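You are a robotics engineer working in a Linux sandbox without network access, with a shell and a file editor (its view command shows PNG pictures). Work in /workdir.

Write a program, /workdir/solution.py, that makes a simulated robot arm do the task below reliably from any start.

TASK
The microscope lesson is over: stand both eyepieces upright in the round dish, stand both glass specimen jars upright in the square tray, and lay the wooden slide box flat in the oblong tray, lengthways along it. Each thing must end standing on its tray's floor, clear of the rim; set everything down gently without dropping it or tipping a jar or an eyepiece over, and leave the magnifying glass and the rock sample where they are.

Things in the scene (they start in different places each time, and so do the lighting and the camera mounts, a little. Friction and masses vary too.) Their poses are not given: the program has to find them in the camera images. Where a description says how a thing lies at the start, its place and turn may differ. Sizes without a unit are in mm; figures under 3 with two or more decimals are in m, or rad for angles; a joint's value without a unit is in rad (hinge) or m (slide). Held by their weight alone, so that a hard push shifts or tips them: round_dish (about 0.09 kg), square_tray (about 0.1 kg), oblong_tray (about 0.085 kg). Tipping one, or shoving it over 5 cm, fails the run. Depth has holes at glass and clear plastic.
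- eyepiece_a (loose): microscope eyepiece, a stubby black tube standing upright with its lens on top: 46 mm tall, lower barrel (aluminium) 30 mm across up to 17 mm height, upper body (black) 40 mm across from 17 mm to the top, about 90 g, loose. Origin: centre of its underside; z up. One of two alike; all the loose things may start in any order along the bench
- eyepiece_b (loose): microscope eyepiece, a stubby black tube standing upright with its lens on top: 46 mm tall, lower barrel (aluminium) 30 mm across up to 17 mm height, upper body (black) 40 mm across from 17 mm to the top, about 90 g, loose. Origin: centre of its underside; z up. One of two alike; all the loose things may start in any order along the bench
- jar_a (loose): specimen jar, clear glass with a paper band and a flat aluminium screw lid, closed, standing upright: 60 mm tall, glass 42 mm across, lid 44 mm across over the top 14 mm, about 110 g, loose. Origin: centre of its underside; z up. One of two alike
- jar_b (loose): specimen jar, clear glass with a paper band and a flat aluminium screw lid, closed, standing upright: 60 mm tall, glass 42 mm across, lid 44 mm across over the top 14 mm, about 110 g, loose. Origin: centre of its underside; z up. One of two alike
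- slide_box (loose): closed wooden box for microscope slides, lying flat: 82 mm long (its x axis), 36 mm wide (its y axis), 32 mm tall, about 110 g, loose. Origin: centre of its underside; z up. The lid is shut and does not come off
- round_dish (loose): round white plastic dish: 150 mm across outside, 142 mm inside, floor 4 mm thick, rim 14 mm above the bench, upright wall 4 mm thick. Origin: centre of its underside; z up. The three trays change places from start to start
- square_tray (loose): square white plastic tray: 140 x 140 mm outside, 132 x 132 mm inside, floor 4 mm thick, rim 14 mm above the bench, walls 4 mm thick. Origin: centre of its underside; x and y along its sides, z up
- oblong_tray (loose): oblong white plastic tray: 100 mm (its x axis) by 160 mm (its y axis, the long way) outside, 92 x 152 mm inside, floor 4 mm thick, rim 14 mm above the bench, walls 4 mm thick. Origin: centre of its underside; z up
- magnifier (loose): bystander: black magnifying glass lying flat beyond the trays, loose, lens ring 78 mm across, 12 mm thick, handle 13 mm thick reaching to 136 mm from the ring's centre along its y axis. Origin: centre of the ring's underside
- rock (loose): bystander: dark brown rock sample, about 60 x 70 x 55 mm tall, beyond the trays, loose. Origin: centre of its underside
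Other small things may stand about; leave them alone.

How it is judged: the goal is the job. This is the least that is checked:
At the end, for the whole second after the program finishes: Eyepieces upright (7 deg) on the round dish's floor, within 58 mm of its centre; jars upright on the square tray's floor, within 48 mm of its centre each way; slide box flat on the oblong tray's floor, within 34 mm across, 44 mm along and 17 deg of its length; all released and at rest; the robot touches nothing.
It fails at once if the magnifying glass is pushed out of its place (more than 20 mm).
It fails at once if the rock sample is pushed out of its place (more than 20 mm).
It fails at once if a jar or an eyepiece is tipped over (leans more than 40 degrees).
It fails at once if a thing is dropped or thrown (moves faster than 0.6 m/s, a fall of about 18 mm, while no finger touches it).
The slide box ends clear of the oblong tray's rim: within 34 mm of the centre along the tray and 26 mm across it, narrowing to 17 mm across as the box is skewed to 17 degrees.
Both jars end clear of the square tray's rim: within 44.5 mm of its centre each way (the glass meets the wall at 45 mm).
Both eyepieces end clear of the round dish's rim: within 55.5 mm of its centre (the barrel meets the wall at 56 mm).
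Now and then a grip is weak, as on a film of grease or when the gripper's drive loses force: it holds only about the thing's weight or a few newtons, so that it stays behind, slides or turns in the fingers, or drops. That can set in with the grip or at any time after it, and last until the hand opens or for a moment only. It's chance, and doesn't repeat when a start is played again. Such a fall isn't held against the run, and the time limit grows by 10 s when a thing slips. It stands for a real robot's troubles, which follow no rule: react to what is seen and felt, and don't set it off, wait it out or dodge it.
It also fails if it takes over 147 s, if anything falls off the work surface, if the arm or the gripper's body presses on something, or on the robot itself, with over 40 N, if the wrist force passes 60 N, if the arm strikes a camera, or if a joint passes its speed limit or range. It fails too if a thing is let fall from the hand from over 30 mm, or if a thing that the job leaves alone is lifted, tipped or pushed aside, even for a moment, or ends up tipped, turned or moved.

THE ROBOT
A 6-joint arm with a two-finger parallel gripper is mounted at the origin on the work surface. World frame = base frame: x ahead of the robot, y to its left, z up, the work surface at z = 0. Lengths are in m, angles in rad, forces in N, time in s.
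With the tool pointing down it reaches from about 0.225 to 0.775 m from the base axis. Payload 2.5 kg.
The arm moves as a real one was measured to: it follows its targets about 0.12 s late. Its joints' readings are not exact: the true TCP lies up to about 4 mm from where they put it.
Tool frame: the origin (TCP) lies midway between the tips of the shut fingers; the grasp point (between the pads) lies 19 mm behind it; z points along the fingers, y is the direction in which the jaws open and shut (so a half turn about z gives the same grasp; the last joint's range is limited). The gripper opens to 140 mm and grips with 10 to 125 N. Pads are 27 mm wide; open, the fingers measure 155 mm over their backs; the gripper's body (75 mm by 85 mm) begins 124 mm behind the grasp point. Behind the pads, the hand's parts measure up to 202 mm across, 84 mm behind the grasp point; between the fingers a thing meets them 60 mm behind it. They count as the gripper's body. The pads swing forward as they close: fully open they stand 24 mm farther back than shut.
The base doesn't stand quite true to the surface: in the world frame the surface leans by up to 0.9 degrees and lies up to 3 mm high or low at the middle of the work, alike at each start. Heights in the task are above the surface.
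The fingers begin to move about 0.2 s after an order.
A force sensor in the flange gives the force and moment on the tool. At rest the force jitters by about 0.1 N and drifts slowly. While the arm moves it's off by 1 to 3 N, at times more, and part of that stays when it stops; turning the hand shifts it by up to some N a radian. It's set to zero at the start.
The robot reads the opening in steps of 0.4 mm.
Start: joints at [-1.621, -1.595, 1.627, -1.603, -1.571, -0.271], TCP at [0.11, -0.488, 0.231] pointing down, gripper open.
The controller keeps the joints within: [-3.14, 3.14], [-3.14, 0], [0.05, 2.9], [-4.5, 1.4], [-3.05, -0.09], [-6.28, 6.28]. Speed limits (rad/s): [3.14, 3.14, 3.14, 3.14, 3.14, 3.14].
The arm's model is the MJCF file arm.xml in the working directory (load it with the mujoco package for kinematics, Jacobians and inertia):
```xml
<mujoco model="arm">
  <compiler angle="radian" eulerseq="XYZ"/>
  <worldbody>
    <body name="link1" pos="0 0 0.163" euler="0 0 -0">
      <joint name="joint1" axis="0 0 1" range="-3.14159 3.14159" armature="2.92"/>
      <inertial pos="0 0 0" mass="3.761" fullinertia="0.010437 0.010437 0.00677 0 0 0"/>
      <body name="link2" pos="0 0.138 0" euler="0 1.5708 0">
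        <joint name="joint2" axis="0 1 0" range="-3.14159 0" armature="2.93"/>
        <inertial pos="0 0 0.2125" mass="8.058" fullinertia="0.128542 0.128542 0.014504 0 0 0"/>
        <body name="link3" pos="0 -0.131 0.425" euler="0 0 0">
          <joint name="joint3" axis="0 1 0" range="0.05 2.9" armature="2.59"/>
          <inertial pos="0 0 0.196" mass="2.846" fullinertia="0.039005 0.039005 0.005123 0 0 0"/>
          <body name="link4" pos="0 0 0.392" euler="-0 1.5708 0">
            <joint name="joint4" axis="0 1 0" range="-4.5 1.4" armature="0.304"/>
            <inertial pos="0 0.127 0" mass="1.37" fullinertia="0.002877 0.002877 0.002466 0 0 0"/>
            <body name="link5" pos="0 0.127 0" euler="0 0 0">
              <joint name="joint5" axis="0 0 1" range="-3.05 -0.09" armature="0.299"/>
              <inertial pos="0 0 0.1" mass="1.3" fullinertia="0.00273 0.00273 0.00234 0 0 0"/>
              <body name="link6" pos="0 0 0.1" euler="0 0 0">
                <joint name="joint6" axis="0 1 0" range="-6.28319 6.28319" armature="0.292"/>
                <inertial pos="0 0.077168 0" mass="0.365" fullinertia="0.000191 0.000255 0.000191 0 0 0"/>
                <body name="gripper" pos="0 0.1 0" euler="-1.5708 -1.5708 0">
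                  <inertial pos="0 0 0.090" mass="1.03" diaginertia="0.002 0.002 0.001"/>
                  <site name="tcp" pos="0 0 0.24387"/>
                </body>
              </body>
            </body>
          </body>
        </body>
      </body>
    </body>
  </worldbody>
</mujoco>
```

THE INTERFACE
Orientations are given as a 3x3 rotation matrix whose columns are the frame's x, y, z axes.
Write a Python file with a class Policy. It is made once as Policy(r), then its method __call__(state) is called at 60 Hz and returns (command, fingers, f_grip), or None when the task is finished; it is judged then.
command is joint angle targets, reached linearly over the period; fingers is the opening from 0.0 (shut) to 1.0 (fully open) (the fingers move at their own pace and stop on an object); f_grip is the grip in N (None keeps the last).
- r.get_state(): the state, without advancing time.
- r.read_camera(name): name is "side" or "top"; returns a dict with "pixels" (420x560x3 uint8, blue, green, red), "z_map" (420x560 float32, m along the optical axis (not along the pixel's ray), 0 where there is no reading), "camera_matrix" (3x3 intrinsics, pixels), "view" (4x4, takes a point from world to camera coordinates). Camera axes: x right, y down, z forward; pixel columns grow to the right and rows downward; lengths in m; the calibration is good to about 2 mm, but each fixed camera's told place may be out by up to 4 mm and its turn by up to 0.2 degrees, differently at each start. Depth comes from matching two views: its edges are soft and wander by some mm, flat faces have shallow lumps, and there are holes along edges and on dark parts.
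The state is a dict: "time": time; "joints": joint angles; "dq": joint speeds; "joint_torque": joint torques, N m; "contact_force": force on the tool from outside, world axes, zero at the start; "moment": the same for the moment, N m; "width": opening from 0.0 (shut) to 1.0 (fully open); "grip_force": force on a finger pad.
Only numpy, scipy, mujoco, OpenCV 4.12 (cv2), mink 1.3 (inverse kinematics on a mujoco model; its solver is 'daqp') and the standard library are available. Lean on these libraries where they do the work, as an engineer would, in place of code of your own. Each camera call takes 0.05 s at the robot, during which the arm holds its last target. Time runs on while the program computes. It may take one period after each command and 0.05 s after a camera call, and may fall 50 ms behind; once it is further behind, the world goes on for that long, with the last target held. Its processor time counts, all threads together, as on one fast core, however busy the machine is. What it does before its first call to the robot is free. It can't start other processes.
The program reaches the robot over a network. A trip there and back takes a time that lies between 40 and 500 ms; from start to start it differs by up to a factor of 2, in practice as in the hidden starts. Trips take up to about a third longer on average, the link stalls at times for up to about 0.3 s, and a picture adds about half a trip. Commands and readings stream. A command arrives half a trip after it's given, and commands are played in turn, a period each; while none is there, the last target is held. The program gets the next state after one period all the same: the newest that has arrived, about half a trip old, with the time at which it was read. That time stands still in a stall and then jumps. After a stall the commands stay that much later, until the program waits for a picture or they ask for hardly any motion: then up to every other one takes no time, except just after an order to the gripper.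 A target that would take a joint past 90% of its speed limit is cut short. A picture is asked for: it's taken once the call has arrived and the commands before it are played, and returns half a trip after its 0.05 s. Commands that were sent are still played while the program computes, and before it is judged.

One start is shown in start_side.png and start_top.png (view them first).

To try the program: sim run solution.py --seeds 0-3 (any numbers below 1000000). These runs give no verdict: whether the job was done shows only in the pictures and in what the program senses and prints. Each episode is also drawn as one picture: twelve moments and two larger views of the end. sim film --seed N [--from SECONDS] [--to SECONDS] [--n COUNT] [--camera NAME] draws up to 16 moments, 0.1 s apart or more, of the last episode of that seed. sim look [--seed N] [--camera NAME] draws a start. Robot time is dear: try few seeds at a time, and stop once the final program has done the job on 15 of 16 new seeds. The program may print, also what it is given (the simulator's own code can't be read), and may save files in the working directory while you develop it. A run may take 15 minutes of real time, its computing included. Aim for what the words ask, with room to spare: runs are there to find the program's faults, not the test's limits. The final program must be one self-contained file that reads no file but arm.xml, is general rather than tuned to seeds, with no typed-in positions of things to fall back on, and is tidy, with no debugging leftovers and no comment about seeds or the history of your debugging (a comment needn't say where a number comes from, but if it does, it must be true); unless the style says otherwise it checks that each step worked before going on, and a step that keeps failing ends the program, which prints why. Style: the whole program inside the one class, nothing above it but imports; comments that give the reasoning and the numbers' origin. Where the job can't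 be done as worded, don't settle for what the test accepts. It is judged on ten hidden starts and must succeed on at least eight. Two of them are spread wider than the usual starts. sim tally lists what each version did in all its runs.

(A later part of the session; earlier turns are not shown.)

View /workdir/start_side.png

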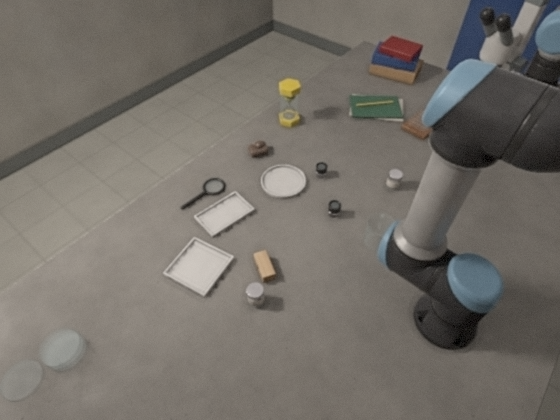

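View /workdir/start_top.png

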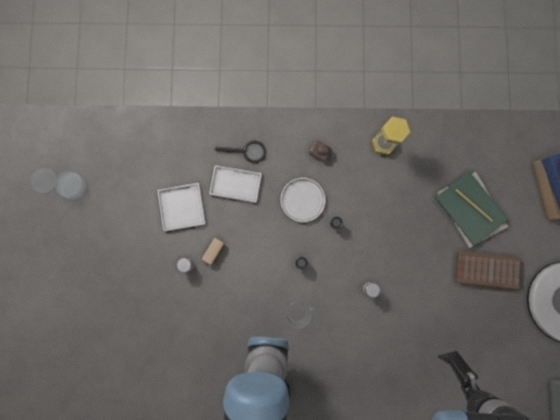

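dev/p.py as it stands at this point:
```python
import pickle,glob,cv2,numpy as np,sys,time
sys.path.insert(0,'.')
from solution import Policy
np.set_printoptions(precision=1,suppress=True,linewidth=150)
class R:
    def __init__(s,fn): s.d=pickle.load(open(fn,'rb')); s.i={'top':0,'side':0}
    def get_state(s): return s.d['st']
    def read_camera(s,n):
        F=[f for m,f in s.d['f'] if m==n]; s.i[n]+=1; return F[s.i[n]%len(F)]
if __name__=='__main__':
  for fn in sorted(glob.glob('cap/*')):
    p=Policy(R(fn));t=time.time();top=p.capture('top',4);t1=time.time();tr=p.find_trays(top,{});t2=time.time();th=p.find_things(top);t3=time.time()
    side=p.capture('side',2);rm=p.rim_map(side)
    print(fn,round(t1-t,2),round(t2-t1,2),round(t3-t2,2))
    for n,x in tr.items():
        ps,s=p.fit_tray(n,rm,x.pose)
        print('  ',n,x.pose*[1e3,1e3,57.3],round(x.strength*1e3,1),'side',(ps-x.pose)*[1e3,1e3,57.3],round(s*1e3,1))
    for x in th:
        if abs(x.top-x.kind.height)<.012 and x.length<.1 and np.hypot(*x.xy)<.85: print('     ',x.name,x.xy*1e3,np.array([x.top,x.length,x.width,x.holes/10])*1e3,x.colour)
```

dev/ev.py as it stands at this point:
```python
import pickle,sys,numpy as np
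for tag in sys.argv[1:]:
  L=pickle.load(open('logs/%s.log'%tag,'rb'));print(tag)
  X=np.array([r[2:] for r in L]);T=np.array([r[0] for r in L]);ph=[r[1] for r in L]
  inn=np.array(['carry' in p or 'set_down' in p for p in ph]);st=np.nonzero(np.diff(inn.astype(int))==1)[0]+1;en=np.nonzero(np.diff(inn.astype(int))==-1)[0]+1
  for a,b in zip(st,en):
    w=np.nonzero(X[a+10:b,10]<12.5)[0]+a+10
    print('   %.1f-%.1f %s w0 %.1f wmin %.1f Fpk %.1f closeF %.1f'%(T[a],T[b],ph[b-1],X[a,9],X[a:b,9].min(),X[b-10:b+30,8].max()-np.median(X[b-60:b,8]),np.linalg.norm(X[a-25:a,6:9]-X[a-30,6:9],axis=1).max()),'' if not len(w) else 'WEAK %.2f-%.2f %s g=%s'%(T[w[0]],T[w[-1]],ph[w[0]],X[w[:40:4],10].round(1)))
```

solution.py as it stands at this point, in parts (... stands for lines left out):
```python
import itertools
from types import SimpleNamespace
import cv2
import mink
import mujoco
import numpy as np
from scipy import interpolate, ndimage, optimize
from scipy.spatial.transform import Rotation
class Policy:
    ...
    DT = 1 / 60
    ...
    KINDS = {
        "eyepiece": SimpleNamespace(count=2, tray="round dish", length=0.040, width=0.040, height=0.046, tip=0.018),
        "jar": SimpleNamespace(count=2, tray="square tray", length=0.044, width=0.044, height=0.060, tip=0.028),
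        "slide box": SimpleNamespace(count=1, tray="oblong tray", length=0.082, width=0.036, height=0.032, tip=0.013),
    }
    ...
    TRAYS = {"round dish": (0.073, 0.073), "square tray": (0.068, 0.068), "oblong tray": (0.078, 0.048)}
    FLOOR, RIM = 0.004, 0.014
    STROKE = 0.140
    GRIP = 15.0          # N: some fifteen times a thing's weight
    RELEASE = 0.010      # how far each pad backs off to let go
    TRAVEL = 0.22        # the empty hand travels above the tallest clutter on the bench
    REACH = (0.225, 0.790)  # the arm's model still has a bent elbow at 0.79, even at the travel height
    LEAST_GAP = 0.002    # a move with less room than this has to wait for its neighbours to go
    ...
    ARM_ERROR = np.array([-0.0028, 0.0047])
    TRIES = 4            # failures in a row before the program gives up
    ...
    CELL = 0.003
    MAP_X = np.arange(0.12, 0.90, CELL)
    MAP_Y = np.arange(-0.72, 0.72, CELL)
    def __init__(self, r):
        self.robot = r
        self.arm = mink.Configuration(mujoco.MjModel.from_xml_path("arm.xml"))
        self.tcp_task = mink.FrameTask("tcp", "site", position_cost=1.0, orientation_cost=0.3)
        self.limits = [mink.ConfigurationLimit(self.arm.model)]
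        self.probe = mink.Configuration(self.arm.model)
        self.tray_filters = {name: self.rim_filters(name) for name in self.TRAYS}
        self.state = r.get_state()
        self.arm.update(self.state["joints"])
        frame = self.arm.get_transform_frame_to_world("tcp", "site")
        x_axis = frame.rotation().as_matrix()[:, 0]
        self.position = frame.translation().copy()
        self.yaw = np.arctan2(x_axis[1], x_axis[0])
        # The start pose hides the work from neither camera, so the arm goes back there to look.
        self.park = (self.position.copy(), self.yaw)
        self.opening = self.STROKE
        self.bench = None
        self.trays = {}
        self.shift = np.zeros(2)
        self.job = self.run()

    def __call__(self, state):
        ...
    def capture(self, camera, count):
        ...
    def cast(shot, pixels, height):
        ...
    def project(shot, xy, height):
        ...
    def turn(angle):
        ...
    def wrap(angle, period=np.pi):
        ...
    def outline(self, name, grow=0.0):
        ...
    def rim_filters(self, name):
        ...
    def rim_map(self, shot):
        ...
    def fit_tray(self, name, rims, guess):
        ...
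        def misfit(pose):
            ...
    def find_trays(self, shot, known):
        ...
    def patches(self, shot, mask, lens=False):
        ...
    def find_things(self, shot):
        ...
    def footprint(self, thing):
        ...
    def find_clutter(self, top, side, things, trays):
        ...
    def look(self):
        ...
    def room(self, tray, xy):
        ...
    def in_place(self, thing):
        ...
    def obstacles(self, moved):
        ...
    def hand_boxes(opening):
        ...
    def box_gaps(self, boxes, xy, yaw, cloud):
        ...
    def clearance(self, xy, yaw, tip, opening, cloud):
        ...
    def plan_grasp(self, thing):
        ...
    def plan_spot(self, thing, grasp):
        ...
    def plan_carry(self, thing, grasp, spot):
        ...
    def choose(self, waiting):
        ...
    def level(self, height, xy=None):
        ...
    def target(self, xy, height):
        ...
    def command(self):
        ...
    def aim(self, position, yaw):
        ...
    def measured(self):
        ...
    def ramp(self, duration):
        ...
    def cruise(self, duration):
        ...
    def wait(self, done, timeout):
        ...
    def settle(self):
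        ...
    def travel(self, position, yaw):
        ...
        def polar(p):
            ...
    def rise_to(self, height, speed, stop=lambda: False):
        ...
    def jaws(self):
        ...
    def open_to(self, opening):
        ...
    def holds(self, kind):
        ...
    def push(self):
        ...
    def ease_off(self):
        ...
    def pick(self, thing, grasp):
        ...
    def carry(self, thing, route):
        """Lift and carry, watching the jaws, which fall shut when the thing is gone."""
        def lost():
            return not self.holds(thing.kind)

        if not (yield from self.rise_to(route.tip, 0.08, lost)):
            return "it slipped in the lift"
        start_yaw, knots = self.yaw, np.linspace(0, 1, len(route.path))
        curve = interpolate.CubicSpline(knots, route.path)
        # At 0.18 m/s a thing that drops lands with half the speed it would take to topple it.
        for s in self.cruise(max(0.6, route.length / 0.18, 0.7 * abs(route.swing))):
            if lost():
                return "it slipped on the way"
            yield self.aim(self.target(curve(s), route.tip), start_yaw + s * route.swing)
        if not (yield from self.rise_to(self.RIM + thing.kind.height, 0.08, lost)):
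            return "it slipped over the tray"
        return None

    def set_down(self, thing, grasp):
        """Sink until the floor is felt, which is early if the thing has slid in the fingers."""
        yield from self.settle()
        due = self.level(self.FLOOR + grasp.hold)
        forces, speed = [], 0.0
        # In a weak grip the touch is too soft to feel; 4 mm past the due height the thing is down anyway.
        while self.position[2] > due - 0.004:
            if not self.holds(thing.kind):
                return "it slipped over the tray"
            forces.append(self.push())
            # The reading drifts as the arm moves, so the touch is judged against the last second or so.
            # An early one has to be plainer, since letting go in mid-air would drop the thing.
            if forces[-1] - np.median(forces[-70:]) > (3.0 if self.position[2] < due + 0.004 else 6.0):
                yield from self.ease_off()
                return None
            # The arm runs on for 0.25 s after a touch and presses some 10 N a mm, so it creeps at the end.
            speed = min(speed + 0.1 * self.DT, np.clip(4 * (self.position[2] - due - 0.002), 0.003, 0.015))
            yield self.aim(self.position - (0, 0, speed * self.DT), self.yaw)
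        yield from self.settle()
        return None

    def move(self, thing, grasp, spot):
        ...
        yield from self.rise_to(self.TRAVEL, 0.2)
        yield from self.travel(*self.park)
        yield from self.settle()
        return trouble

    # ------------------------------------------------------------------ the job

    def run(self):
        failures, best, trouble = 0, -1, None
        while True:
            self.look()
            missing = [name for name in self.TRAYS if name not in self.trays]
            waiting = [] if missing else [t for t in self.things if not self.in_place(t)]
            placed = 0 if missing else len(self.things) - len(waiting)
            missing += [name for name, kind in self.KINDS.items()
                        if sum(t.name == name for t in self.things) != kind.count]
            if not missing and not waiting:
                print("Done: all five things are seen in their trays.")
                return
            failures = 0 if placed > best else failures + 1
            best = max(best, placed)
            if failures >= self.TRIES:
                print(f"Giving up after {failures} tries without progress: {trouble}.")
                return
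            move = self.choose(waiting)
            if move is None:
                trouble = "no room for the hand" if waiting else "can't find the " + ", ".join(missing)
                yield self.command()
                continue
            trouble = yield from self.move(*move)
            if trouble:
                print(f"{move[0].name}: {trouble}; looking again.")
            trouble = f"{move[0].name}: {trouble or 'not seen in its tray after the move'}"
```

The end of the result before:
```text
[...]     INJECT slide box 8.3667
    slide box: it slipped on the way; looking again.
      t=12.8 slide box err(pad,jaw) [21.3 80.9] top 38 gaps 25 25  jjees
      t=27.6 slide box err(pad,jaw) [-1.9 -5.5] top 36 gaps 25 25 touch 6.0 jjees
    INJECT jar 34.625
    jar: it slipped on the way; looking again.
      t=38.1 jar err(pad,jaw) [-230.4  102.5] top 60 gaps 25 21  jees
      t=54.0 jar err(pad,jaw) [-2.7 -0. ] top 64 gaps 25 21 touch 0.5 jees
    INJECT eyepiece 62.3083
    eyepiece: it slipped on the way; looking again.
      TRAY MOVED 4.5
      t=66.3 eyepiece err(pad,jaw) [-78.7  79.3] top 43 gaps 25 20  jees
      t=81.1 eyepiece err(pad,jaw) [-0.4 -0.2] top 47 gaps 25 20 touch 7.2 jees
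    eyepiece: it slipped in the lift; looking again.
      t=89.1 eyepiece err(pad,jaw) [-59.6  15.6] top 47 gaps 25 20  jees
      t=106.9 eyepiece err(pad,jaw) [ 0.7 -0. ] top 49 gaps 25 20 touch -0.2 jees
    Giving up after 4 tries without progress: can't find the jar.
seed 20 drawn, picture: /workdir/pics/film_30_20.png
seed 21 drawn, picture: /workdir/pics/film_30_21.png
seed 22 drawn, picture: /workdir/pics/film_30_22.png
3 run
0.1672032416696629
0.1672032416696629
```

```bash
cd /workdir; cat > dev/v.py <<'E'
import sys;sys.path.insert(0,'dev')
from p import *
out=[]
for a in sys.argv[1:]:
    fn,tn=a.split(':');p=Policy(R(f'logs/{fn}.pkl'));p.look();xy=p.trays[[k for k in p.trays if k.startswith(tn)][0]].xy;row=[]
    for cam in('top','side'):
        s=p.capture(cam,4 if cam=='top' else 2);c,r,_=p.project(s,xy,.02);c=int(c);r=int(r)
        h=cv2.applyColorMap(np.clip((s.height+.005)/.07*255,0,255).astype('u1'),cv2.COLORMAP_TURBO);h[s.hole]=0
        row+=[cv2.resize(x[r-55:r+55,c-55:c+55],None,fx=4,fy=4,interpolation=0) for x in(np.clip(s.colour*1.3,0,255).astype('u1'),h)]
    out.append(np.hstack(row))
cv2.imwrite('dev/d.png',np.vstack(out))
E
python dev/v.py 15562_6612_1:sq 15562_6612_4:ro 15562_6611_3:sq 15562_6611_5:ro; python dev/ev.py 15562_6612 15562_6608 15562_6611
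```

View /workdir/dev/d.png

```text
15562_6612
   7.3-9.1 move/carry w0 43.0 wmin 37.0 Fpk 1.9 closeF 8.1 WEAK 8.87-9.12 move/carry g=[1.7 0.  0.  0.  0. ]
   18.6-21.0 move/carry w0 35.5 wmin 31.0 Fpk 2.1 closeF 18.4 WEAK 20.76-21.01 move/carry g=[3.9 0.  0.  0. ]
   30.2-34.7 move/set_down/set_down/ease_off w0 31.4 wmin 31.4 Fpk 13.2 closeF 19.6 
   43.3-46.1 move/carry w0 39.3 wmin 37.0 Fpk 1.6 closeF 10.3 WEAK 45.82-46.05 move/carry g=[0. 0. 0. 0.]
   55.3-63.3 move/set_down/set_down/ease_off w0 39.3 wmin 39.3 Fpk 7.7 closeF 5.0 
   71.9-79.3 move/set_down/set_down/ease_off w0 43.0 wmin 42.6 Fpk 21.3 closeF 5.6 WEAK 72.03-72.38 move/carry g=[8.1 5.4 5.1 5.  4.7 4.4]
15562_6608
   6.8-9.0 move/carry w0 43.0 wmin 39.3 Fpk 1.9 closeF 10.4 WEAK 8.74-8.99 move/carry g=[2. 0. 0. 0.]
   18.9-25.6 move/set_down/set_down/ease_off w0 43.0 wmin 43.0 Fpk 6.5 closeF 8.6 
   35.0-35.5 move/carry w0 35.5 wmin 35.2 Fpk 1.1 closeF 16.5 WEAK 35.12-35.53 move/carry g=[8.3 5.5 5.3 5.1 4.7 4.2 3. ]
   45.0-47.1 move/carry w0 35.5 wmin 31.0 Fpk 2.3 closeF 16.3 WEAK 46.88-47.12 move/carry g=[3.9 0.  0.  0. ]
   56.6-61.1 move/set_down/set_down/ease_off w0 31.4 wmin 31.4 Fpk 14.3 closeF 14.6 
   71.2-73.9 move/carry w0 38.9 wmin 35.2 Fpk 1.6 closeF 6.0 WEAK 73.67-73.92 move/carry g=[2.5 0.  0.  0. ]
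   84.5-91.0 move/set_down/set_down/ease_off w0 39.3 wmin 39.3 Fpk 5.8 closeF 11.6 
   100.5-106.8 move/set_down/set_down/ease_off w0 43.0 wmin 42.6 Fpk 30.0 closeF 13.7 WEAK 100.73-101.08 move/carry g=[7.7 3.5 3.2 3.1 2.9 2.7]
   115.9-125.6 move/set_down/set_down/ease_off w0 39.3 wmin 39.3 Fpk 6.0 closeF 8.8 
15562_6611
   7.1-8.9 move/carry w0 35.2 wmin 31.0 Fpk 2.0 closeF 17.2 WEAK 8.63-8.88 move/carry g=[3.2 0.  0.  0. ]
   19.3-23.6 move/set_down/set_down/ease_off w0 41.1 wmin 40.8 Fpk 17.5 closeF 3.7 
   33.3-35.2 move/carry w0 43.0 wmin 39.3 Fpk 1.6 closeF 8.8 WEAK 34.89-35.14 move/carry g=[1.8 0.  0.  0. ]
   43.8-50.9 move/set_down/set_down/ease_off w0 43.0 wmin 43.0 Fpk 5.5 closeF 7.0 
   60.2-62.8 move/carry w0 39.3 wmin 35.2 Fpk 1.8 closeF 12.3 WEAK 62.58-62.83 move/carry g=[2.2 0.  0.  0. ]
   72.5-77.5 move/set_down/set_down/ease_off w0 39.3 wmin 38.5 Fpk 17.5 closeF 4.8 WEAK 72.97-73.02 move/carry g=[9.]
   85.9-86.5 move/carry w0 39.3 wmin 37.4 Fpk 0.4 closeF 2.3 WEAK 86.03-86.52 move/carry g=[7.6 6.3 6.1 5.8 5.2 4.5 4.3 5.9]
   93.9-102.9 move/set_down/set_down/ease_off w0 39.3 wmin 39.3 Fpk 5.6 closeF 13.6
```

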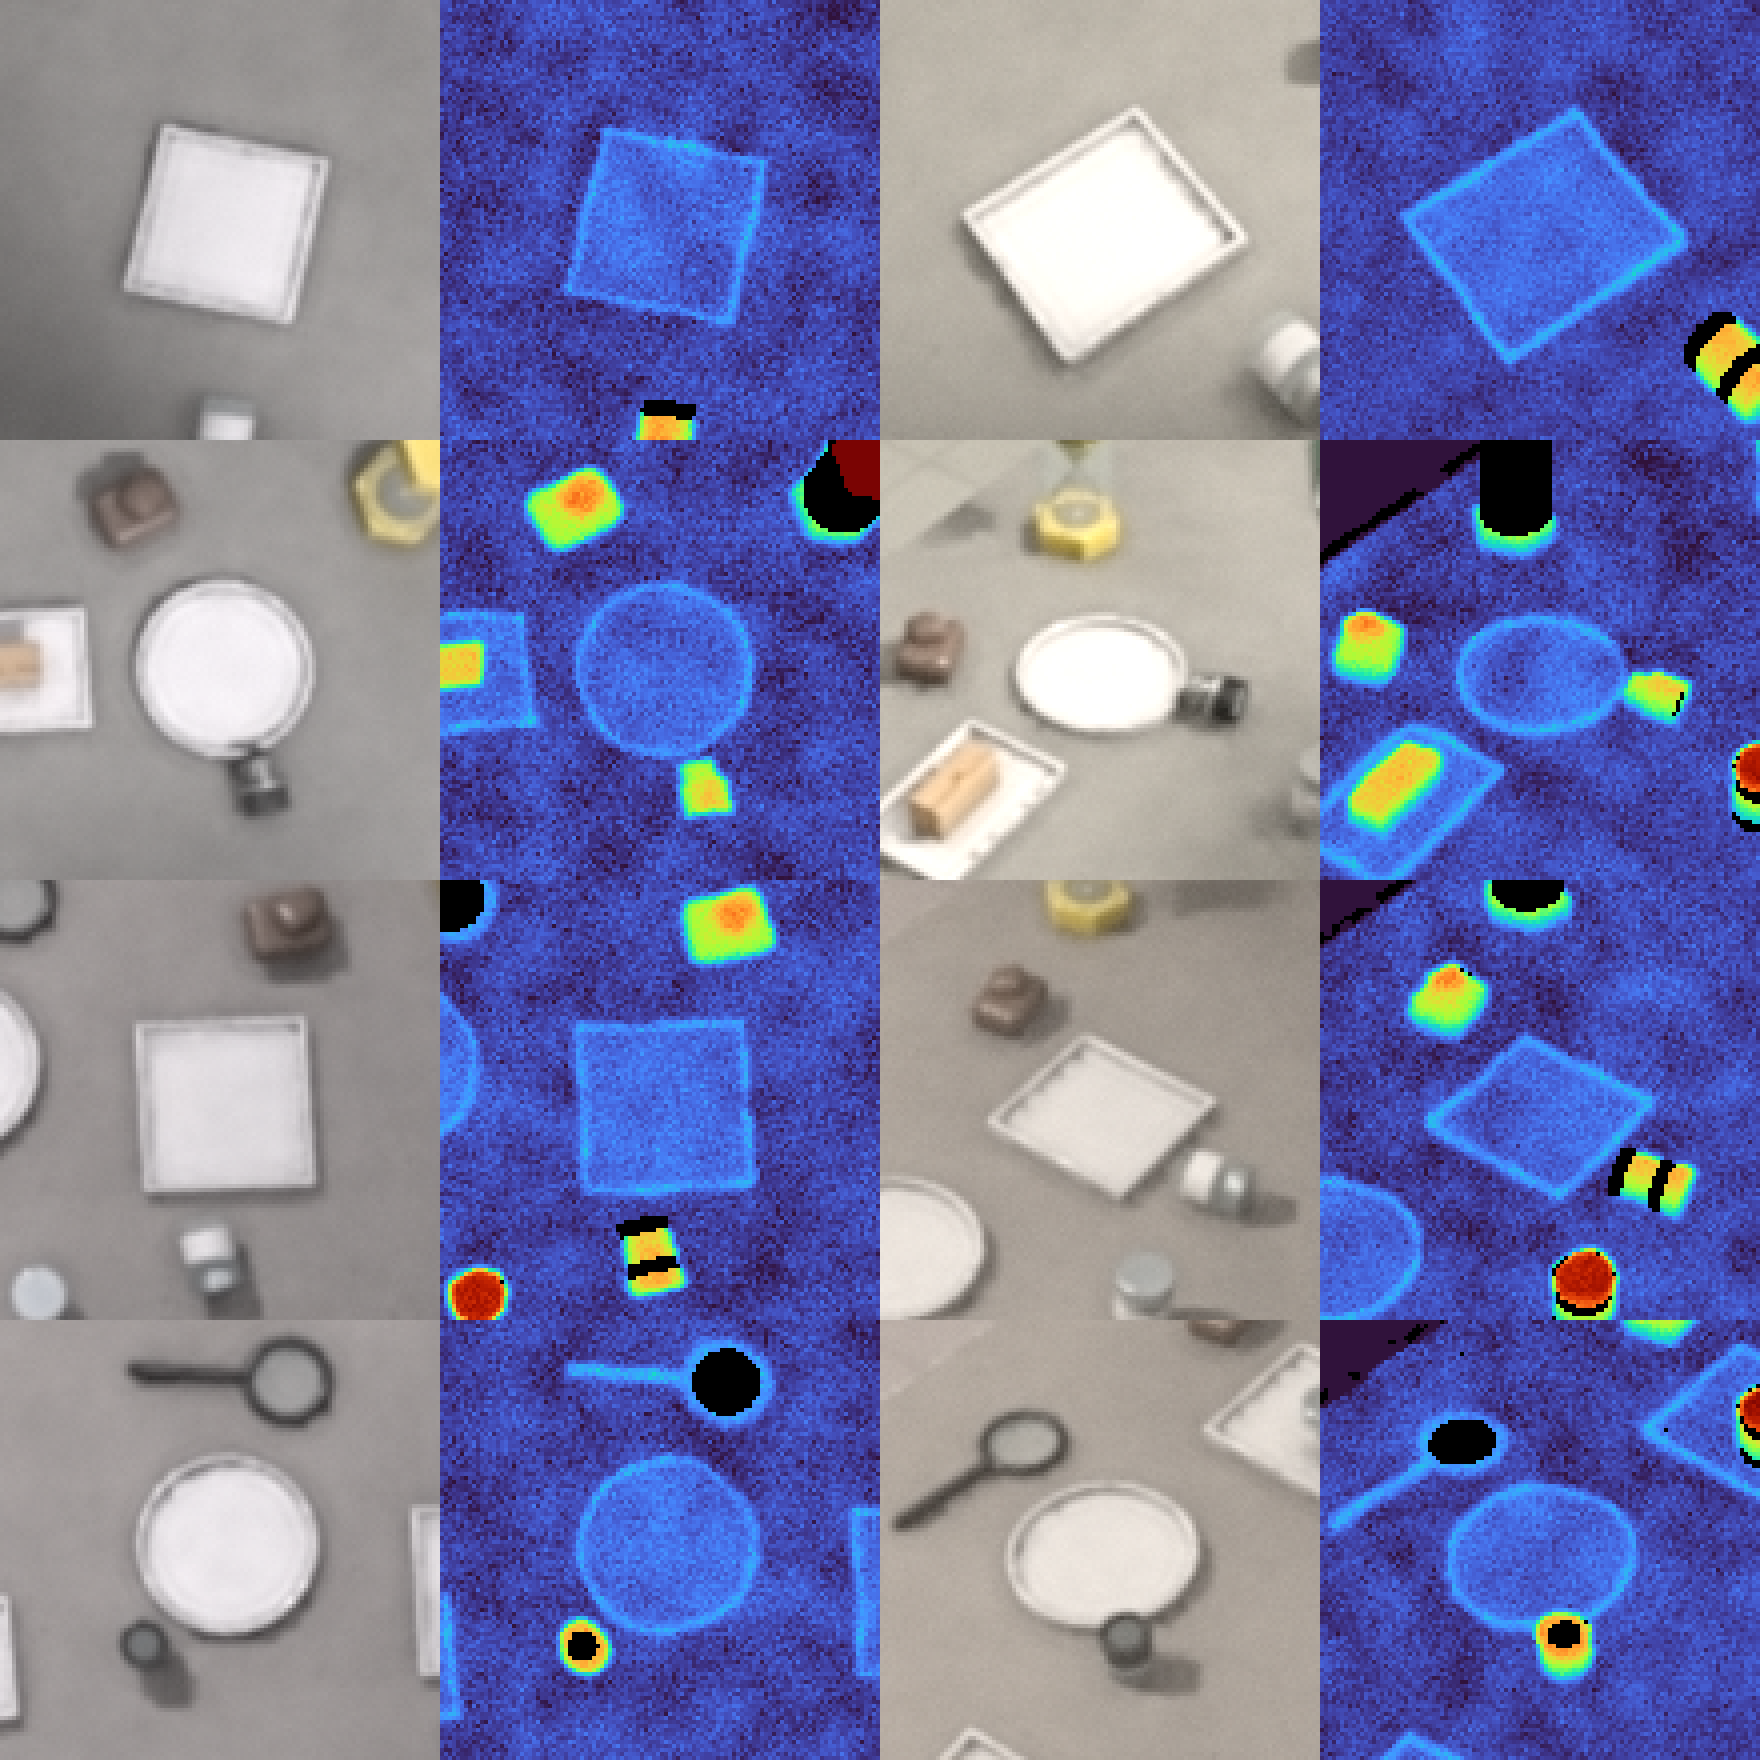

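```bash
cd /workdir; python - <<'E'
s=open('solution.py').read()
s=s.replace('''        def lost():
            return not self.holds(thing.kind)
''','''        def lost():
            self.weakened |= self.state["grip_force"] < 0.8 * self.GRIP
            return not self.holds(thing.kind)

        self.weakened = False''')
s=s.replace("        self.trays = {}\n        self.shift","        self.trays, self.things, self.clutter = {}, [], None\n        self.weakened = False\n        self.shift")
s=s.replace('''        forces, speed = [], 0.0
''','''        # After the grip was felt to weaken, the touch may come at any height.
        fastest = 0.006 if self.weakened else 0.015
        forces, speed = [], 0.0
''').replace("0.003, 0.015))","0.003, fastest))")
a=s.index("    def run(self)")
s=s[:a]+'''    def verdict(self):
        """What to report once everything is seen in its tray."""
        box = next(t for t in self.things if t.name == "slide box")
        # A fall can roll the box onto its side, where it stands 36 mm tall instead of 32.
        if box.top - self.FLOOR > (box.kind.height + box.kind.width) / 2:
            return "Stopping: all is in the trays, but the slide box seems to lie on its side and can't be rolled back."
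        return "Done: all five things are seen in their trays."

    def run(self):
        failures, most_placed, trouble = 0, -1, None
        while True:
            self.look()
            seen = [t.name for t in self.things]
            unseen = [name for name in self.TRAYS if name not in self.trays]
            # With a tray unseen or a thing too many the scene isn't understood, and nothing is touched.
            doubtful = unseen + [name for name, kind in self.KINDS.items() if seen.count(name) > kind.count]
            missing = [name for name, kind in self.KINDS.items() if seen.count(name) < kind.count]
            placed = [] if doubtful else [t for t in self.things if self.in_place(t)]
            waiting = [] if doubtful else [t for t in self.things if all(t is not p for p in placed)]
            if not (doubtful or missing or waiting):
                print(self.verdict())
                return
            failures = 0 if len(placed) > most_placed else failures + 1
            most_placed = max(most_placed, len(placed))
            if failures >= self.TRIES:
                print(f"Giving up after {failures} tries without progress: {trouble}.")
                return

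            move = self.choose(waiting)
            if move:
                mishap = yield from self.move(*move)
                trouble = f"{move[0].name}: {mishap or 'not seen in its tray after the move'}"
                if mishap:
                    print(f"{trouble}; looking again.")
                continue
            if doubtful:
                trouble = "can't make out the " + ", ".join(doubtful)
            elif waiting:
                trouble = "no room for the hand to move the " + ", ".join(t.name for t in waiting)
            else:
                trouble = f"not seen standing, so hidden or fallen over: {', '.join(missing)}"
            yield self.command()
'''
open('solution.py','w').write(s)
d=open('dev/drop.txt').read().replace("s.room(s.trays[thing.kind.tray],s.position[:2])>-0.045","max(s.room(t,s.position[:2]) for t in s.trays.values())<-0.09 and np.linalg.norm(s.position[:2]-thing.xy)>0.04")
open('dev/drop.txt','w').write(d)
E
cat solution.py dev/wrap.txt dev/drop.txt > dev/droptest.py; sim run dev/droptest.py --seeds 23-25 | tee dev/o.txt; cat solution.py
```

```text
seed 23: ran (115.77 s, 4.22 s of it while the program computed)
  peaks (forces smoothed over 0.04 s; joint_speed as a share of its limit): {'wrist_N': 8.11, 'joint_speed': 0.6}
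  printed:
    TAG 15818_17307
    shift [0.2 0.2] bench [-1.2 -5.1 -1.8]
      t=16.3 eyepiece err(pad,jaw) [ 0.8 -1.9] top 46 gaps 25 20 touch 0.3 jjees
      t=33.6 jar err(pad,jaw) [-0.5 -1.3] top 63 gaps 25 21 touch 0.2 jjees
      t=50.6 jar err(pad,jaw) [-2.8 -2.1] top 63 gaps 25 19 touch 1.1 jjees
    INJECT slide box 57.5083
    slide box: it slipped on the way; looking again.
      t=61.3 slide box err(pad,jaw) [-374.5  260.7] top 32 gaps 25 25  jjees
      t=78.2 slide box err(pad,jaw) [-2.5  0.6] top 37 gaps 25 25 touch -0.1 jjees
    INJECT eyepiece 86.3833
    eyepiece: it slipped on the way; looking again.
      t=91.1 eyepiece err(pad,jaw) [-60.3 -11.9] top 47 gaps 25 20  jjees
      t=113.2 eyepiece err(pad,jaw) [-3.9 -1.5] top 46 gaps 25 20 touch 5.2 jjees
    Done: all five things are seen in their trays.
seed 24: ran (95.07 s, 3.36 s of it while the program computed)
  peaks (forces smoothed over 0.04 s; joint_speed as a share of its limit): {'wrist_N': 4.48, 'joint_speed': 0.61}
  printed:
    TAG 15818_17303
    shift [ 3.5 -4.3] bench [-1.  -6.1 -0.5]
      t=17.2 eyepiece err(pad,jaw) [-0.7  0.9] top 48 gaps 25 20 touch 0.0 jjees
      t=33.2 eyepiece err(pad,jaw) [ 0.2 -0.2] top 47 gaps 25 20 touch 0.2 jjees
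    INJECT jar 39.8667
    jar: it slipped on the way; looking again.
      t=43.6 jar err(pad,jaw) [  26.9 -195. ] top 59 gaps 25 21  jjees
      t=57.7 slide box err(pad,jaw) [4.4 0.3] top 35 gaps 25 25 touch 0.6 jjees
      t=73.8 jar err(pad,jaw) [-1.8  2.4] top 64 gaps 25 21 touch 0.3 jjees
      t=92.9 jar err(pad,jaw) [ 2.6 -1.4] top 64 gaps 25 21 touch 0.2 jjees
    Done: all five things are seen in their trays.
seed 25: ran (103.38 s, 4.37 s of it while the program computed)
  peaks (forces smoothed over 0.04 s; joint_speed as a share of its limit): {'wrist_N': 7.36, 'joint_speed': 0.56}
  printed:
    TAG 15818_17304
    shift [0.3 2.8] bench [-2.6 -5.4  0.1]
      t=16.1 eyepiece err(pad,jaw) [-0.2  1.5] top 46 gaps 25 20 touch 0.0 jjees
    INJECT eyepiece 22.725
    eyepiece: it slipped on the way; looking again.
      t=26.2 eyepiece err(pad,jaw) [-60.2  13. ] top 47 gaps 25 20  jjes
    INJECT slide box 33.8667
    slide box: it slipped on the way; looking again.
      t=38.5 slide box err(pad,jaw) [ 55.7 214.4] top 31 gaps 25 25  jjes
      t=54.8 slide box err(pad,jaw) [-1.2  3.1] top 36 gaps 25 25 touch 0.0 jjes
    INJECT jar 62.3917
    jar: it slipped on the way; looking again.
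      t=66.3 jar err(pad,jaw) [-20.1 207. ] top 60 gaps 25 21  jjes
      t=82.5 jar err(pad,jaw) [-1.1  3.2] top 64 gaps 25 21 touch 0.4 jjes
      t=98.0 jar err(pad,jaw) [2.6 5.2] top 65 gaps 25 21 touch 0.9 jjes
    Giving up after 4 tries without progress: not seen standing, so hidden or fallen over: eyepiece.
seed 23 drawn, picture: /workdir/pics/film_33_23.png
seed 24 drawn, picture: /workdir/pics/film_33_24.png
seed 25 drawn, picture: /workdir/pics/film_33_25.png
3 run
import itertools
from types import SimpleNamespace

import cv2
import mink
import mujoco
import numpy as np
from scipy import interpolate, ndimage, optimize
from scipy.spatial.transform import Rotation


class Policy:
    """Look, move one thing to its tray, withdraw, and look again until all is in place.

    Every look rebuilds the whole scene, so it both checks the last move and finds whatever
    slipped out of the hand. The job is one generator that yields a command each period.
    Lengths are in m; heights are above the bench; "yaw" is the heading of the tool's x axis,
    which runs across the pads, so that the jaws shut at right angles to it.
    """

    DT = 1 / 60

    # Sizes from the task. "tip" is the height of the fingertips above the thing's underside in
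    # the grasp: it keeps them over the 10 mm that a rim stands above its floor, and puts the
    # pads on the eyepiece's black body and on the jar's lid.
    KINDS = {
        "eyepiece": SimpleNamespace(count=2, tray="round dish", length=0.040, width=0.040, height=0.046, tip=0.018),
        "jar": SimpleNamespace(count=2, tray="square tray", length=0.044, width=0.044, height=0.060, tip=0.028),
        "slide box": SimpleNamespace(count=1, tray="oblong tray", length=0.082, width=0.036, height=0.032, tip=0.013),
    }
    # Half sizes to the middle of the wall, the long way first.
    TRAYS = {"round dish": (0.073, 0.073), "square tray": (0.068, 0.068), "oblong tray": (0.078, 0.048)}
    FLOOR, RIM = 0.004, 0.014

    STROKE = 0.140
    GRIP = 15.0          # N: some fifteen times a thing's weight
    RELEASE = 0.010      # how far each pad backs off to let go
    TRAVEL = 0.22        # the empty hand travels above the tallest clutter on the bench
    REACH = (0.225, 0.790)  # the arm's model still has a bent elbow at 0.79, even at the travel height
    LEAST_GAP = 0.002    # a move with less room than this has to wait for its neighbours to go
    # Where the hand lands from where its joints put it, outwards and anticlockwise about the base:
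    # a fit to 36 set-downs as the cameras saw them, which halves their scatter to 2 mm.
    ARM_ERROR = np.array([-0.0028, 0.0047])
    TRIES = 4            # failures in a row before the program gives up

    # Bench maps cover all that the arm reaches in front of it, a cell to about a pixel.
    CELL = 0.003
    MAP_X = np.arange(0.12, 0.90, CELL)
    MAP_Y = np.arange(-0.72, 0.72, CELL)

    def __init__(self, r):
        self.robot = r
        self.arm = mink.Configuration(mujoco.MjModel.from_xml_path("arm.xml"))
        self.tcp_task = mink.FrameTask("tcp", "site", position_cost=1.0, orientation_cost=0.3)
        self.limits = [mink.ConfigurationLimit(self.arm.model)]
        self.probe = mink.Configuration(self.arm.model)
        self.tray_filters = {name: self.rim_filters(name) for name in self.TRAYS}
        self.state = r.get_state()
        self.arm.update(self.state["joints"])
        frame = self.arm.get_transform_frame_to_world("tcp", "site")
        x_axis = frame.rotation().as_matrix()[:, 0]
        self.position = frame.translation().copy()
        self.yaw = np.arctan2(x_axis[1], x_axis[0])
        # The start pose hides the work from neither camera, so the arm goes back there to look.
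        self.park = (self.position.copy(), self.yaw)
        self.opening = self.STROKE
        self.bench = None
        self.trays, self.things, self.clutter = {}, [], None
        self.weakened = False
        self.shift = np.zeros(2)
        self.job = self.run()

    def __call__(self, state):
        self.state = state
        return next(self.job, None)

    # ------------------------------------------------------------------ seeing

    def capture(self, camera, count):
        """Average some frames (one frame's depth noise, 3 mm, nearly hides the rims) and level them."""
        frames = [self.robot.read_camera(camera) for _ in range(count)]
        depths = np.array([f["z_map"] for f in frames])
        readings = (depths > 0).sum(0)
        depth = depths.sum(0) / np.maximum(readings, 1)
        hole = readings * 2 < count
        matrix, view = frames[0]["camera_matrix"], frames[0]["view"]
        pose = np.linalg.inv(view)
        rows, cols = np.indices(depth.shape)
        rays = np.dstack([cols, rows, np.ones_like(rows)]) @ (pose[:3, :3] @ np.linalg.inv(matrix)).T
        points = pose[:3, 3] + rays * depth[..., None]

        sample = points[::4, ::4][~hole[::4, ::4]]
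        sample = sample[(abs(sample[:, 0] - 0.5) < 0.3) & (abs(sample[:, 1]) < 0.55)]
        basis = np.c_[sample[:, :2], np.ones(len(sample))]
        plane = np.zeros(3)
        for band in (0.02, 0.008, 0.004, 0.004):
            near = abs(sample[:, 2] - basis @ plane) < band
            plane = np.linalg.lstsq(basis[near], sample[near, 2], rcond=None)[0]
        height = np.where(hole, 0.0, points[..., 2] - points[..., :2] @ plane[:2] - plane[2])
        colour = np.mean([f["pixels"] for f in frames], axis=0, dtype=np.float32)
        return SimpleNamespace(matrix=matrix, view=view, origin=pose[:3, 3], rays=rays, depth=depth,
                               points=points, hole=hole, plane=plane, height=height, colour=colour)

    @staticmethod
    def cast(shot, pixels, height):
        """Where the pixels' rays cross a level: sharper than their own noisy depth."""
        normal = np.r_[-shot.plane[:2], 1.0]
        rays = shot.rays[pixels]
        along = (shot.plane[2] + height - shot.origin @ normal) / (rays @ normal)
        return shot.origin[:2] + rays[:, :2] * along[:, None]

    @staticmethod
    def project(shot, xy, height):
        """Column, row and depth at which a camera sees points at a height above the bench."""
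        z = xy @ shot.plane[:2] + shot.plane[2] + height
        local = np.concatenate([xy, z[..., None]], axis=-1) @ shot.view[:3, :3].T + shot.view[:3, 3]
        image = local @ shot.matrix.T
        return image[..., 0] / image[..., 2], image[..., 1] / image[..., 2], image[..., 2]

    @staticmethod
    def turn(angle):
        return np.array([[np.cos(angle), -np.sin(angle)], [np.sin(angle), np.cos(angle)]])

    @staticmethod
    def wrap(angle, period=np.pi):
        return (angle + period / 2) % period - period / 2

    def outline(self, name, grow=0.0):
        """Points round a tray's wall in its own frame, moved outwards by grow."""
        a, b = np.add(self.TRAYS[name], grow)
        if name == "round dish":
            angles = np.linspace(0, 2 * np.pi, 160, endpoint=False)
            return a * np.c_[np.cos(angles), np.sin(angles)]
        s, one = np.linspace(-1, 1, 40), np.ones(40)
        return np.vstack([np.c_[s, one], np.c_[s, -one], np.c_[one, s], np.c_[-one, s]]) * (a, b)

    def rim_filters(self, name):
        """For each turn, a kernel giving the rim's mean height over the ground 10 mm to either side."""
        span = {"round dish": 1, "square tray": 90, "oblong tray": 180}[name]
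        half = int(0.115 / self.CELL)
        filters = []
        for angle in np.radians(np.arange(0, span, 4)):
            kernel = np.zeros((2 * half + 1, 2 * half + 1), np.float32)
            for grow, weight in ((0.0, 1.0), (0.010, -0.5), (-0.010, -0.5)):
                cells = np.rint(self.outline(name, grow) @ self.turn(angle).T / self.CELL).astype(int) + half
                np.add.at(kernel, tuple(cells.T), weight / len(cells))
            filters.append((angle, kernel))
        return filters

    def rim_map(self, shot):
        """Heights seen from straight above, with all that is taller than a rim blanked out."""
        tall = ndimage.binary_dilation(shot.height > self.RIM + 0.006, iterations=2)
        low = np.where(tall, self.FLOOR, np.clip(shot.height, -self.FLOOR, self.RIM)).astype(np.float32)
        grid = np.dstack(np.meshgrid(self.MAP_X, self.MAP_Y, indexing="ij"))
        cols, rows, _ = self.project(shot, grid, self.RIM - 0.002)
        flat = cv2.remap(low, cols.astype(np.float32), rows.astype(np.float32), cv2.INTER_LINEAR)
        return cv2.GaussianBlur(flat, (0, 0), 0.7)

    def fit_tray(self, name, rims, guess):
        """Refine a tray's (x, y, turn); also return how far its rim stands out."""
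        rings = np.array([self.outline(name, grow) for grow in (0.0, 0.010, -0.010)])
        corner = (self.MAP_X[0], self.MAP_Y[0])

        def misfit(pose):
            cells = (rings @ self.turn(pose[2]).T + pose[:2] - corner) / self.CELL
            on, outside, inside = ndimage.map_coordinates(rims, np.moveaxis(cells, -1, 0), order=1).mean(1)
            return (outside + inside) / 2 - on

        simplex = guess + np.vstack([np.zeros(3), np.diag([0.004, 0.004, 0.04])])
        best = optimize.minimize(misfit, guess, method="Nelder-Mead",
                                 options={"initial_simplex": simplex, "xatol": 5e-4, "fatol": 1e-5, "maxfev": 120})
        return best.x, -best.fun

    def find_trays(self, shot, known):
        rims = self.rim_map(shot)
        trays = {}
        for name in self.TRAYS:
            strength = 0.0
            if name in known:
                pose, strength = self.fit_tray(name, rims, known[name].pose)
            if name not in known or strength < 0.75 * known[name].strength:
                peaks = []
                for angle, kernel in self.tray_filters[name]:
                    _, peak, _, (j, i) = cv2.minMaxLoc(cv2.filter2D(rims, -1, kernel, borderType=cv2.BORDER_CONSTANT))
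                    peaks.append((peak, self.MAP_X[i], self.MAP_Y[j], angle))
                pose, strength = self.fit_tray(name, rims, np.array(max(peaks)[1:]))
            if strength > 0.002:
                trays[name] = SimpleNamespace(name=name, pose=pose, strength=strength)
        return trays

    def patches(self, shot, mask, lens=False):
        """The mask's patches, each with its height, centre, size and heading.

        A lens has no depth of its own and takes the height of the ring round it.
        """
        labels, _ = ndimage.label(mask)
        for index in np.flatnonzero(np.bincount(labels.ravel())[1:] > 25) + 1:
            patch = labels == index
            if patch.sum() > 600:
                continue
            surface = cv2.dilate(patch.astype(np.uint8), np.ones((3, 3))) > patch if lens else patch
            top = np.percentile(shot.height[surface], 70)
            xy = self.cast(shot, patch, top)
            spread, axes = np.linalg.eigh(np.cov(xy.T))
            # An even strip of size s has the variance s^2 / 12 (by this rule a disc reads 13% small).
            width, length = np.sqrt(12 * spread)
            blue, _, red = shot.colour[surface].mean(0)
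            yield SimpleNamespace(top=top, low=np.percentile(shot.height[surface], 20), xy=xy.mean(0), width=width,
                                  length=length, yaw=np.arctan2(axes[1, 1], axes[0, 1]), warmth=red / blue)

    def find_things(self, shot):
        """Tell the things by their tops, each cut out some 10 mm down, clear of lower neighbours."""
        # A jar's lid is a grey disc; the rock, nearly as tall, comes to a small brown peak.
        jars = [p for p in self.patches(shot, shot.height > 0.049)
                if 0.055 < p.top < 0.078 and 0.024 < p.width and p.length < 0.048 and p.warmth < 1.12]
        # An eyepiece's lens is a round hole in the depth with a raised ring all round it.
        eyepieces = [p for p in self.patches(shot, shot.hole, lens=True)
                     if 0.026 < p.low and p.top < 0.060 and 0.015 < p.width and p.length < 0.031]
        boxes = [p for p in self.patches(shot, shot.height > 0.023)
                 if 0.027 < p.top < 0.048 and 0.026 < p.width < 0.045 and 0.069 < p.length < 0.095]
        return [SimpleNamespace(name=name, kind=self.KINDS[name], xy=p.xy + self.shift, yaw=p.yaw, top=p.top)
                for name, found in (("jar", jars), ("eyepiece", eyepieces), ("slide box", boxes)) for p in found
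< truncated lines 277-402 >
...      # Opposite spots 60 to 65 mm apart share the spare room evenly between the walls and the pair.
            step, radius = (np.pi / 2, 0.0325) if thing.name == "jar" else (np.pi / 6, 0.031)
            angles = tray.yaw + np.pi / 4 + np.arange(0, 2 * np.pi - 0.01, step)
            spots = [tray.xy + k * radius * np.array([np.cos(a), np.sin(a)]) for a in angles for k in (1.0, 1.15, 1.3)]
            yaws = grasp.yaw + np.radians(np.arange(-90, 90, 15))
        twins = [t for t in self.things if t.name == thing.name and t is not thing]
        standing = cloud[cloud[:, 2] > self.RIM + 0.008]
        options = []
        for xy in spots:
            if np.linalg.norm(xy) > self.REACH[1]:
                continue
            around = np.linalg.norm(standing[:, :2] - xy, axis=1).min(initial=1.0)
            spare = min(around, self.room(tray, xy)) - kind.width / 2
            # The first of a pair takes the side away from its twin, which then needn't pass over it.
            away = sum(np.linalg.norm(xy - t.xy) - np.linalg.norm(tray.xy - t.xy) for t in twins)
            for yaw in yaws:
                gap = self.clearance(xy, yaw, grasp.hold + self.FLOOR, kind.width + 2 * self.RELEASE, cloud)
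                score = min(spare, gap + 0.004) + 0.5 * spare + 0.1 * gap + 0.02 * away
                options.append(SimpleNamespace(score=score - 0.0005 * abs(self.wrap(yaw - grasp.yaw)),
                                               gap=min(gap, spare), xy=xy, yaw=yaw))
        return max(options, key=lambda o: o.score, default=None)

    def plan_carry(self, thing, grasp, spot):
        """The curve, and the height of the tips, for the carry.

        Glass is carried low and round other things rather than over them, so that a slip does least
        harm; yet the tips stay a thing's height over the rims, so that one that has slid can't catch.
        """
        kind, cloud = thing.kind, self.obstacles(thing)
        boxes = np.vstack([[kind.length / 2, kind.width / 2, -kind.height], self.hand_boxes(kind.width)])
        chord = spot.xy - thing.xy
        across = self.turn(np.pi / 2) @ chord / max(np.linalg.norm(chord), 1e-6)
        s = np.linspace(0, 1, 31)[:, None]
        swing = self.wrap(spot.yaw - grasp.yaw)
        options = []
        for bow in (0.0, 0.04, -0.04, 0.08, -0.08, 0.13, -0.13, 0.19, -0.19):
            path = thing.xy + s * chord + 4 * s * (1 - s) * bow * across
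            radii = np.linalg.norm(path, axis=1)
            if bow and (radii.min() < self.REACH[0] + 0.05 or radii.max() > self.REACH[1] - 0.02):
                continue
            tip, over = self.RIM + kind.height, 0
            for xy, part in zip(path, s[:, 0]):
                near = cloud[np.linalg.norm(cloud[:, :2] - xy, axis=1) < 0.125]
                close = self.box_gaps(boxes, xy, grasp.yaw + part * swing, near) < 0.013
                tip = (near[:, 2] - boxes[:, 2:])[close].max(initial=tip)
                over += close[0].any()
            length = np.linalg.norm(np.diff(path, axis=0), axis=1).sum()
            cost = length * (1 + 2 * over / len(path)) + 10 * tip
            options.append(SimpleNamespace(cost=cost, path=path, length=length, swing=swing, tip=tip + 0.006))
        return min(options, key=lambda o: o.cost)

    def choose(self, waiting):
        """The next move: one with room for the hand at both ends, since each move frees more room."""
        moves = []
        for thing in waiting:
            grasp = self.plan_grasp(thing)
            spot = self.plan_spot(thing, grasp)
            if spot is not None and min(grasp.gap, spot.gap) > self.LEAST_GAP:
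                # Things near the trays go first, which clears the way for those behind them.
                distance = np.linalg.norm(spot.xy - thing.xy)
                moves.append((min(grasp.gap, spot.gap, 0.012) - 0.005 * distance, thing, grasp, spot))
        return max(moves, key=lambda m: m[0])[1:] if moves else None

    # ------------------------------------------------------------------ moving

    def level(self, height, xy=None):
        """World z of a height above the bench, by default under the hand."""
        xy = self.position[:2] if xy is None else xy
        return xy @ self.bench[:2] + self.bench[2] + height

    def target(self, xy, height):
        """The position to order for the hand to arrive over a point that the cameras saw."""
        return np.r_[xy - self.turn(np.arctan2(xy[1], xy[0])) @ self.ARM_ERROR, self.level(height, xy)]

    def command(self):
        return self.arm.q.copy(), self.opening / self.STROKE, self.GRIP

    def aim(self, position, yaw):
        """The command that puts the tool, pointing down, at a pose."""
        self.position, self.yaw = position, yaw
        rotation = Rotation.from_euler("ZX", [yaw, np.pi]).as_matrix()
        self.tcp_task.set_target(mink.SE3.from_rotation_and_translation(mink.SO3.from_matrix(rotation), position))
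        for _ in range(2):
            velocity = mink.solve_ik(self.arm, [self.tcp_task], self.DT, "daqp", damping=1e-6, limits=self.limits)
            self.arm.integrate_inplace(velocity, self.DT)
        return self.command()

    def measured(self):
        self.probe.update(self.state["joints"])
        return self.probe.get_transform_frame_to_world("tcp", "site").translation()

    def ramp(self, duration):
        """Progress from 0 to 1 with least jerk; its peak rate is 1.875 times the mean."""
        s = np.linspace(0, 1, int(duration / self.DT) + 2)[1:]
        return s ** 3 * (10 - 15 * s + 6 * s * s)

    def cruise(self, duration):
        """Progress from 0 to 1 at an even rate, plus 0.6 s spent in easing in and out."""
        rate = np.convolve(np.ones(int(duration / self.DT) + 1), np.hanning(int(0.6 / self.DT)))
        return np.cumsum(rate) / rate.sum()

    def wait(self, done, timeout):
        """Hold still until done() has been true for 0.1 s; return whether it came to that."""
        streak = 0
        for _ in range(int(timeout / self.DT)):
            yield self.command()
            streak = streak + 1 if done() else 0
            if streak >= 6:
                return True
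        return False

    def settle(self):
        """Wait for the readings to catch up, however late the link and the arm are."""
        return (yield from self.wait(lambda: np.linalg.norm(self.measured() - self.position) < 0.001, 1.5))

    def travel(self, position, yaw):
        """Swing the empty hand round the base, at under 2 rad/s in any joint."""
        def polar(p):
            return np.array([np.linalg.norm(p[:2]), np.arctan2(p[1], p[0]), p[2]])

        start, start_yaw = polar(self.position), self.yaw
        change = polar(position) - start
        # The last joint makes up the difference between the yaw and the base's swing.
        wrist = start_yaw - start[1] - (self.park[1] - polar(self.park[0])[1])
        twist = self.wrap(wrist + yaw - start_yaw - change[1]) - wrist
        duration = max(0.7, 1.1 * abs(change[1]), abs(twist), 3.5 * np.hypot(change[0], change[2]))
        for s in self.ramp(duration):
            radius, bearing, z = start + s * change
            yield self.aim(np.array([radius * np.cos(bearing), radius * np.sin(bearing), z]),
                           start_yaw + s * (change[1] + twist))

    def rise_to(self, height, speed, stop=lambda: False):
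        """Move straight up or down at a mean speed; return False if stop() cut it short."""
        start = self.position
        change = np.array([0, 0, self.level(height) - start[2]])
        for s in self.ramp(0.3 + abs(change[2]) / speed):
            if stop():
                return False
            yield self.aim(start + s * change, self.yaw)
        return True

    def jaws(self):
        return self.state["width"] * self.STROKE

    def open_to(self, opening):
        self.opening = opening
        return (yield from self.wait(lambda: abs(self.jaws() - opening) < 0.003, 2.5))

    def holds(self, kind):
        return abs(self.jaws() - kind.width) < 0.007

    def push(self):
        return self.state["contact_force"][2]

    def ease_off(self):
        """Take back the descent that was ordered but not yet made when a touch was felt."""
        for z in np.linspace(self.position[2], self.measured()[2], 4)[1:]:
            yield self.aim(np.r_[self.position[:2], z], self.yaw)

    def pick(self, thing, grasp):
        """Close on a thing; return what went wrong, if anything."""
        self.opening = grasp.opening
        yield from self.travel(self.target(thing.xy, self.TRAVEL), grasp.yaw)
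        yield from self.rise_to(thing.top + 0.025, 0.25)
        yield from self.settle()
        # In motion the force reads up to 3 N off, so 8 N is a finger landing on something.
        rest = self.push()
        if not (yield from self.rise_to(grasp.tip, 0.07, lambda: self.push() - rest > 8.0)):
            yield from self.ease_off()
            return "a finger met something on the way down"
        yield from self.settle()
        # Ordering the jaws shut only a little past the thing's size lets them meet it gently.
        self.opening = thing.kind.width - 0.014
        yield from self.wait(lambda: self.jaws() < thing.kind.width - 0.01
                             or (self.state["grip_force"] > 0.5 * self.GRIP and self.holds(thing.kind)), 2.0)
        return None if self.holds(thing.kind) else "the jaws didn't close on it"

    def carry(self, thing, route):
        """Lift and carry, watching the jaws, which fall shut when the thing is gone."""
        def lost():
            self.weakened |= self.state["grip_force"] < 0.8 * self.GRIP
            return not self.holds(thing.kind)

        self.weakened = False
        if not (yield from self.rise_to(route.tip, 0.08, lost)):
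            return "it slipped in the lift"
        start_yaw, knots = self.yaw, np.linspace(0, 1, len(route.path))
        curve = interpolate.CubicSpline(knots, route.path)
        # At 0.18 m/s a thing that drops lands with half the speed it would take to topple it.
        for s in self.cruise(max(0.6, route.length / 0.18, 0.7 * abs(route.swing))):
            if lost():
                return "it slipped on the way"
            yield self.aim(self.target(curve(s), route.tip), start_yaw + s * route.swing)
        if not (yield from self.rise_to(self.RIM + thing.kind.height, 0.08, lost)):
            return "it slipped over the tray"
        return None

    def set_down(self, thing, grasp):
        """Sink until the floor is felt, which is early if the thing has slid in the fingers."""
        yield from self.settle()
        due = self.level(self.FLOOR + grasp.hold)
        # After the grip was felt to weaken, the touch may come at any height.
        fastest = 0.006 if self.weakened else 0.015
        forces, speed = [], 0.0
        # In a weak grip the touch is too soft to feel; 4 mm past the due height the thing is down anyway.
        while self.position[2] > due - 0.004:
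            if not self.holds(thing.kind):
                return "it slipped over the tray"
            forces.append(self.push())
            # The reading drifts as the arm moves, so the touch is judged against the last second or so.
            # An early one has to be plainer, since letting go in mid-air would drop the thing.
            if forces[-1] - np.median(forces[-70:]) > (3.0 if self.position[2] < due + 0.004 else 6.0):
                yield from self.ease_off()
                return None
            # The arm runs on for 0.25 s after a touch and presses some 10 N a mm, so it creeps at the end.
            speed = min(speed + 0.1 * self.DT, np.clip(4 * (self.position[2] - due - 0.002), 0.003, fastest))
            yield self.aim(self.position - (0, 0, speed * self.DT), self.yaw)
        yield from self.settle()
        return None

    def move(self, thing, grasp, spot):
        """One try at putting a thing in its tray, ending at the park pose; return what went wrong."""
        route = self.plan_carry(thing, grasp, spot)
        trouble = yield from self.pick(thing, grasp)
        if not trouble:
            trouble = (yield from self.carry(thing, route)) or (yield from self.set_down(thing, grasp))
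        if not (yield from self.open_to(max(self.opening, thing.kind.width + 2 * self.RELEASE))):
            trouble = "the jaws didn't open"
        yield from self.rise_to(self.TRAVEL, 0.2)
        yield from self.travel(*self.park)
        yield from self.settle()
        return trouble

    # ------------------------------------------------------------------ the job

    def verdict(self):
        """What to report once everything is seen in its tray."""
        box = next(t for t in self.things if t.name == "slide box")
        # A fall can roll the box onto its side, where it stands 36 mm tall instead of 32.
        if box.top - self.FLOOR > (box.kind.height + box.kind.width) / 2:
            return "Stopping: all is in the trays, but the slide box seems to lie on its side and can't be rolled back."
        return "Done: all five things are seen in their trays."

    def run(self):
        failures, most_placed, trouble = 0, -1, None
        while True:
            self.look()
            seen = [t.name for t in self.things]
            unseen = [name for name in self.TRAYS if name not in self.trays]
            # With a tray unseen or a thing too many the scene isn't understood, and nothing is touched.
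            doubtful = unseen + [name for name, kind in self.KINDS.items() if seen.count(name) > kind.count]
            missing = [name for name, kind in self.KINDS.items() if seen.count(name) < kind.count]
            placed = [] if doubtful else [t for t in self.things if self.in_place(t)]
            waiting = [] if doubtful else [t for t in self.things if all(t is not p for p in placed)]
            if not (doubtful or missing or waiting):
                print(self.verdict())
                return
            failures = 0 if len(placed) > most_placed else failures + 1
            most_placed = max(most_placed, len(placed))
            if failures >= self.TRIES:
                print(f"Giving up after {failures} tries without progress: {trouble}.")
                return

            move = self.choose(waiting)
            if move:
                mishap = yield from self.move(*move)
                trouble = f"{move[0].name}: {mishap or 'not seen in its tray after the move'}"
                if mishap:
                    print(f"{trouble}; looking again.")
                continue
            if doubtful:
                trouble = "can't make out the " + ", ".join(doubtful)
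            elif waiting:
                trouble = "no room for the hand to move the " + ", ".join(t.name for t in waiting)
            else:
                trouble = f"not seen standing, so hidden or fallen over: {', '.join(missing)}"
            yield self.command()
```

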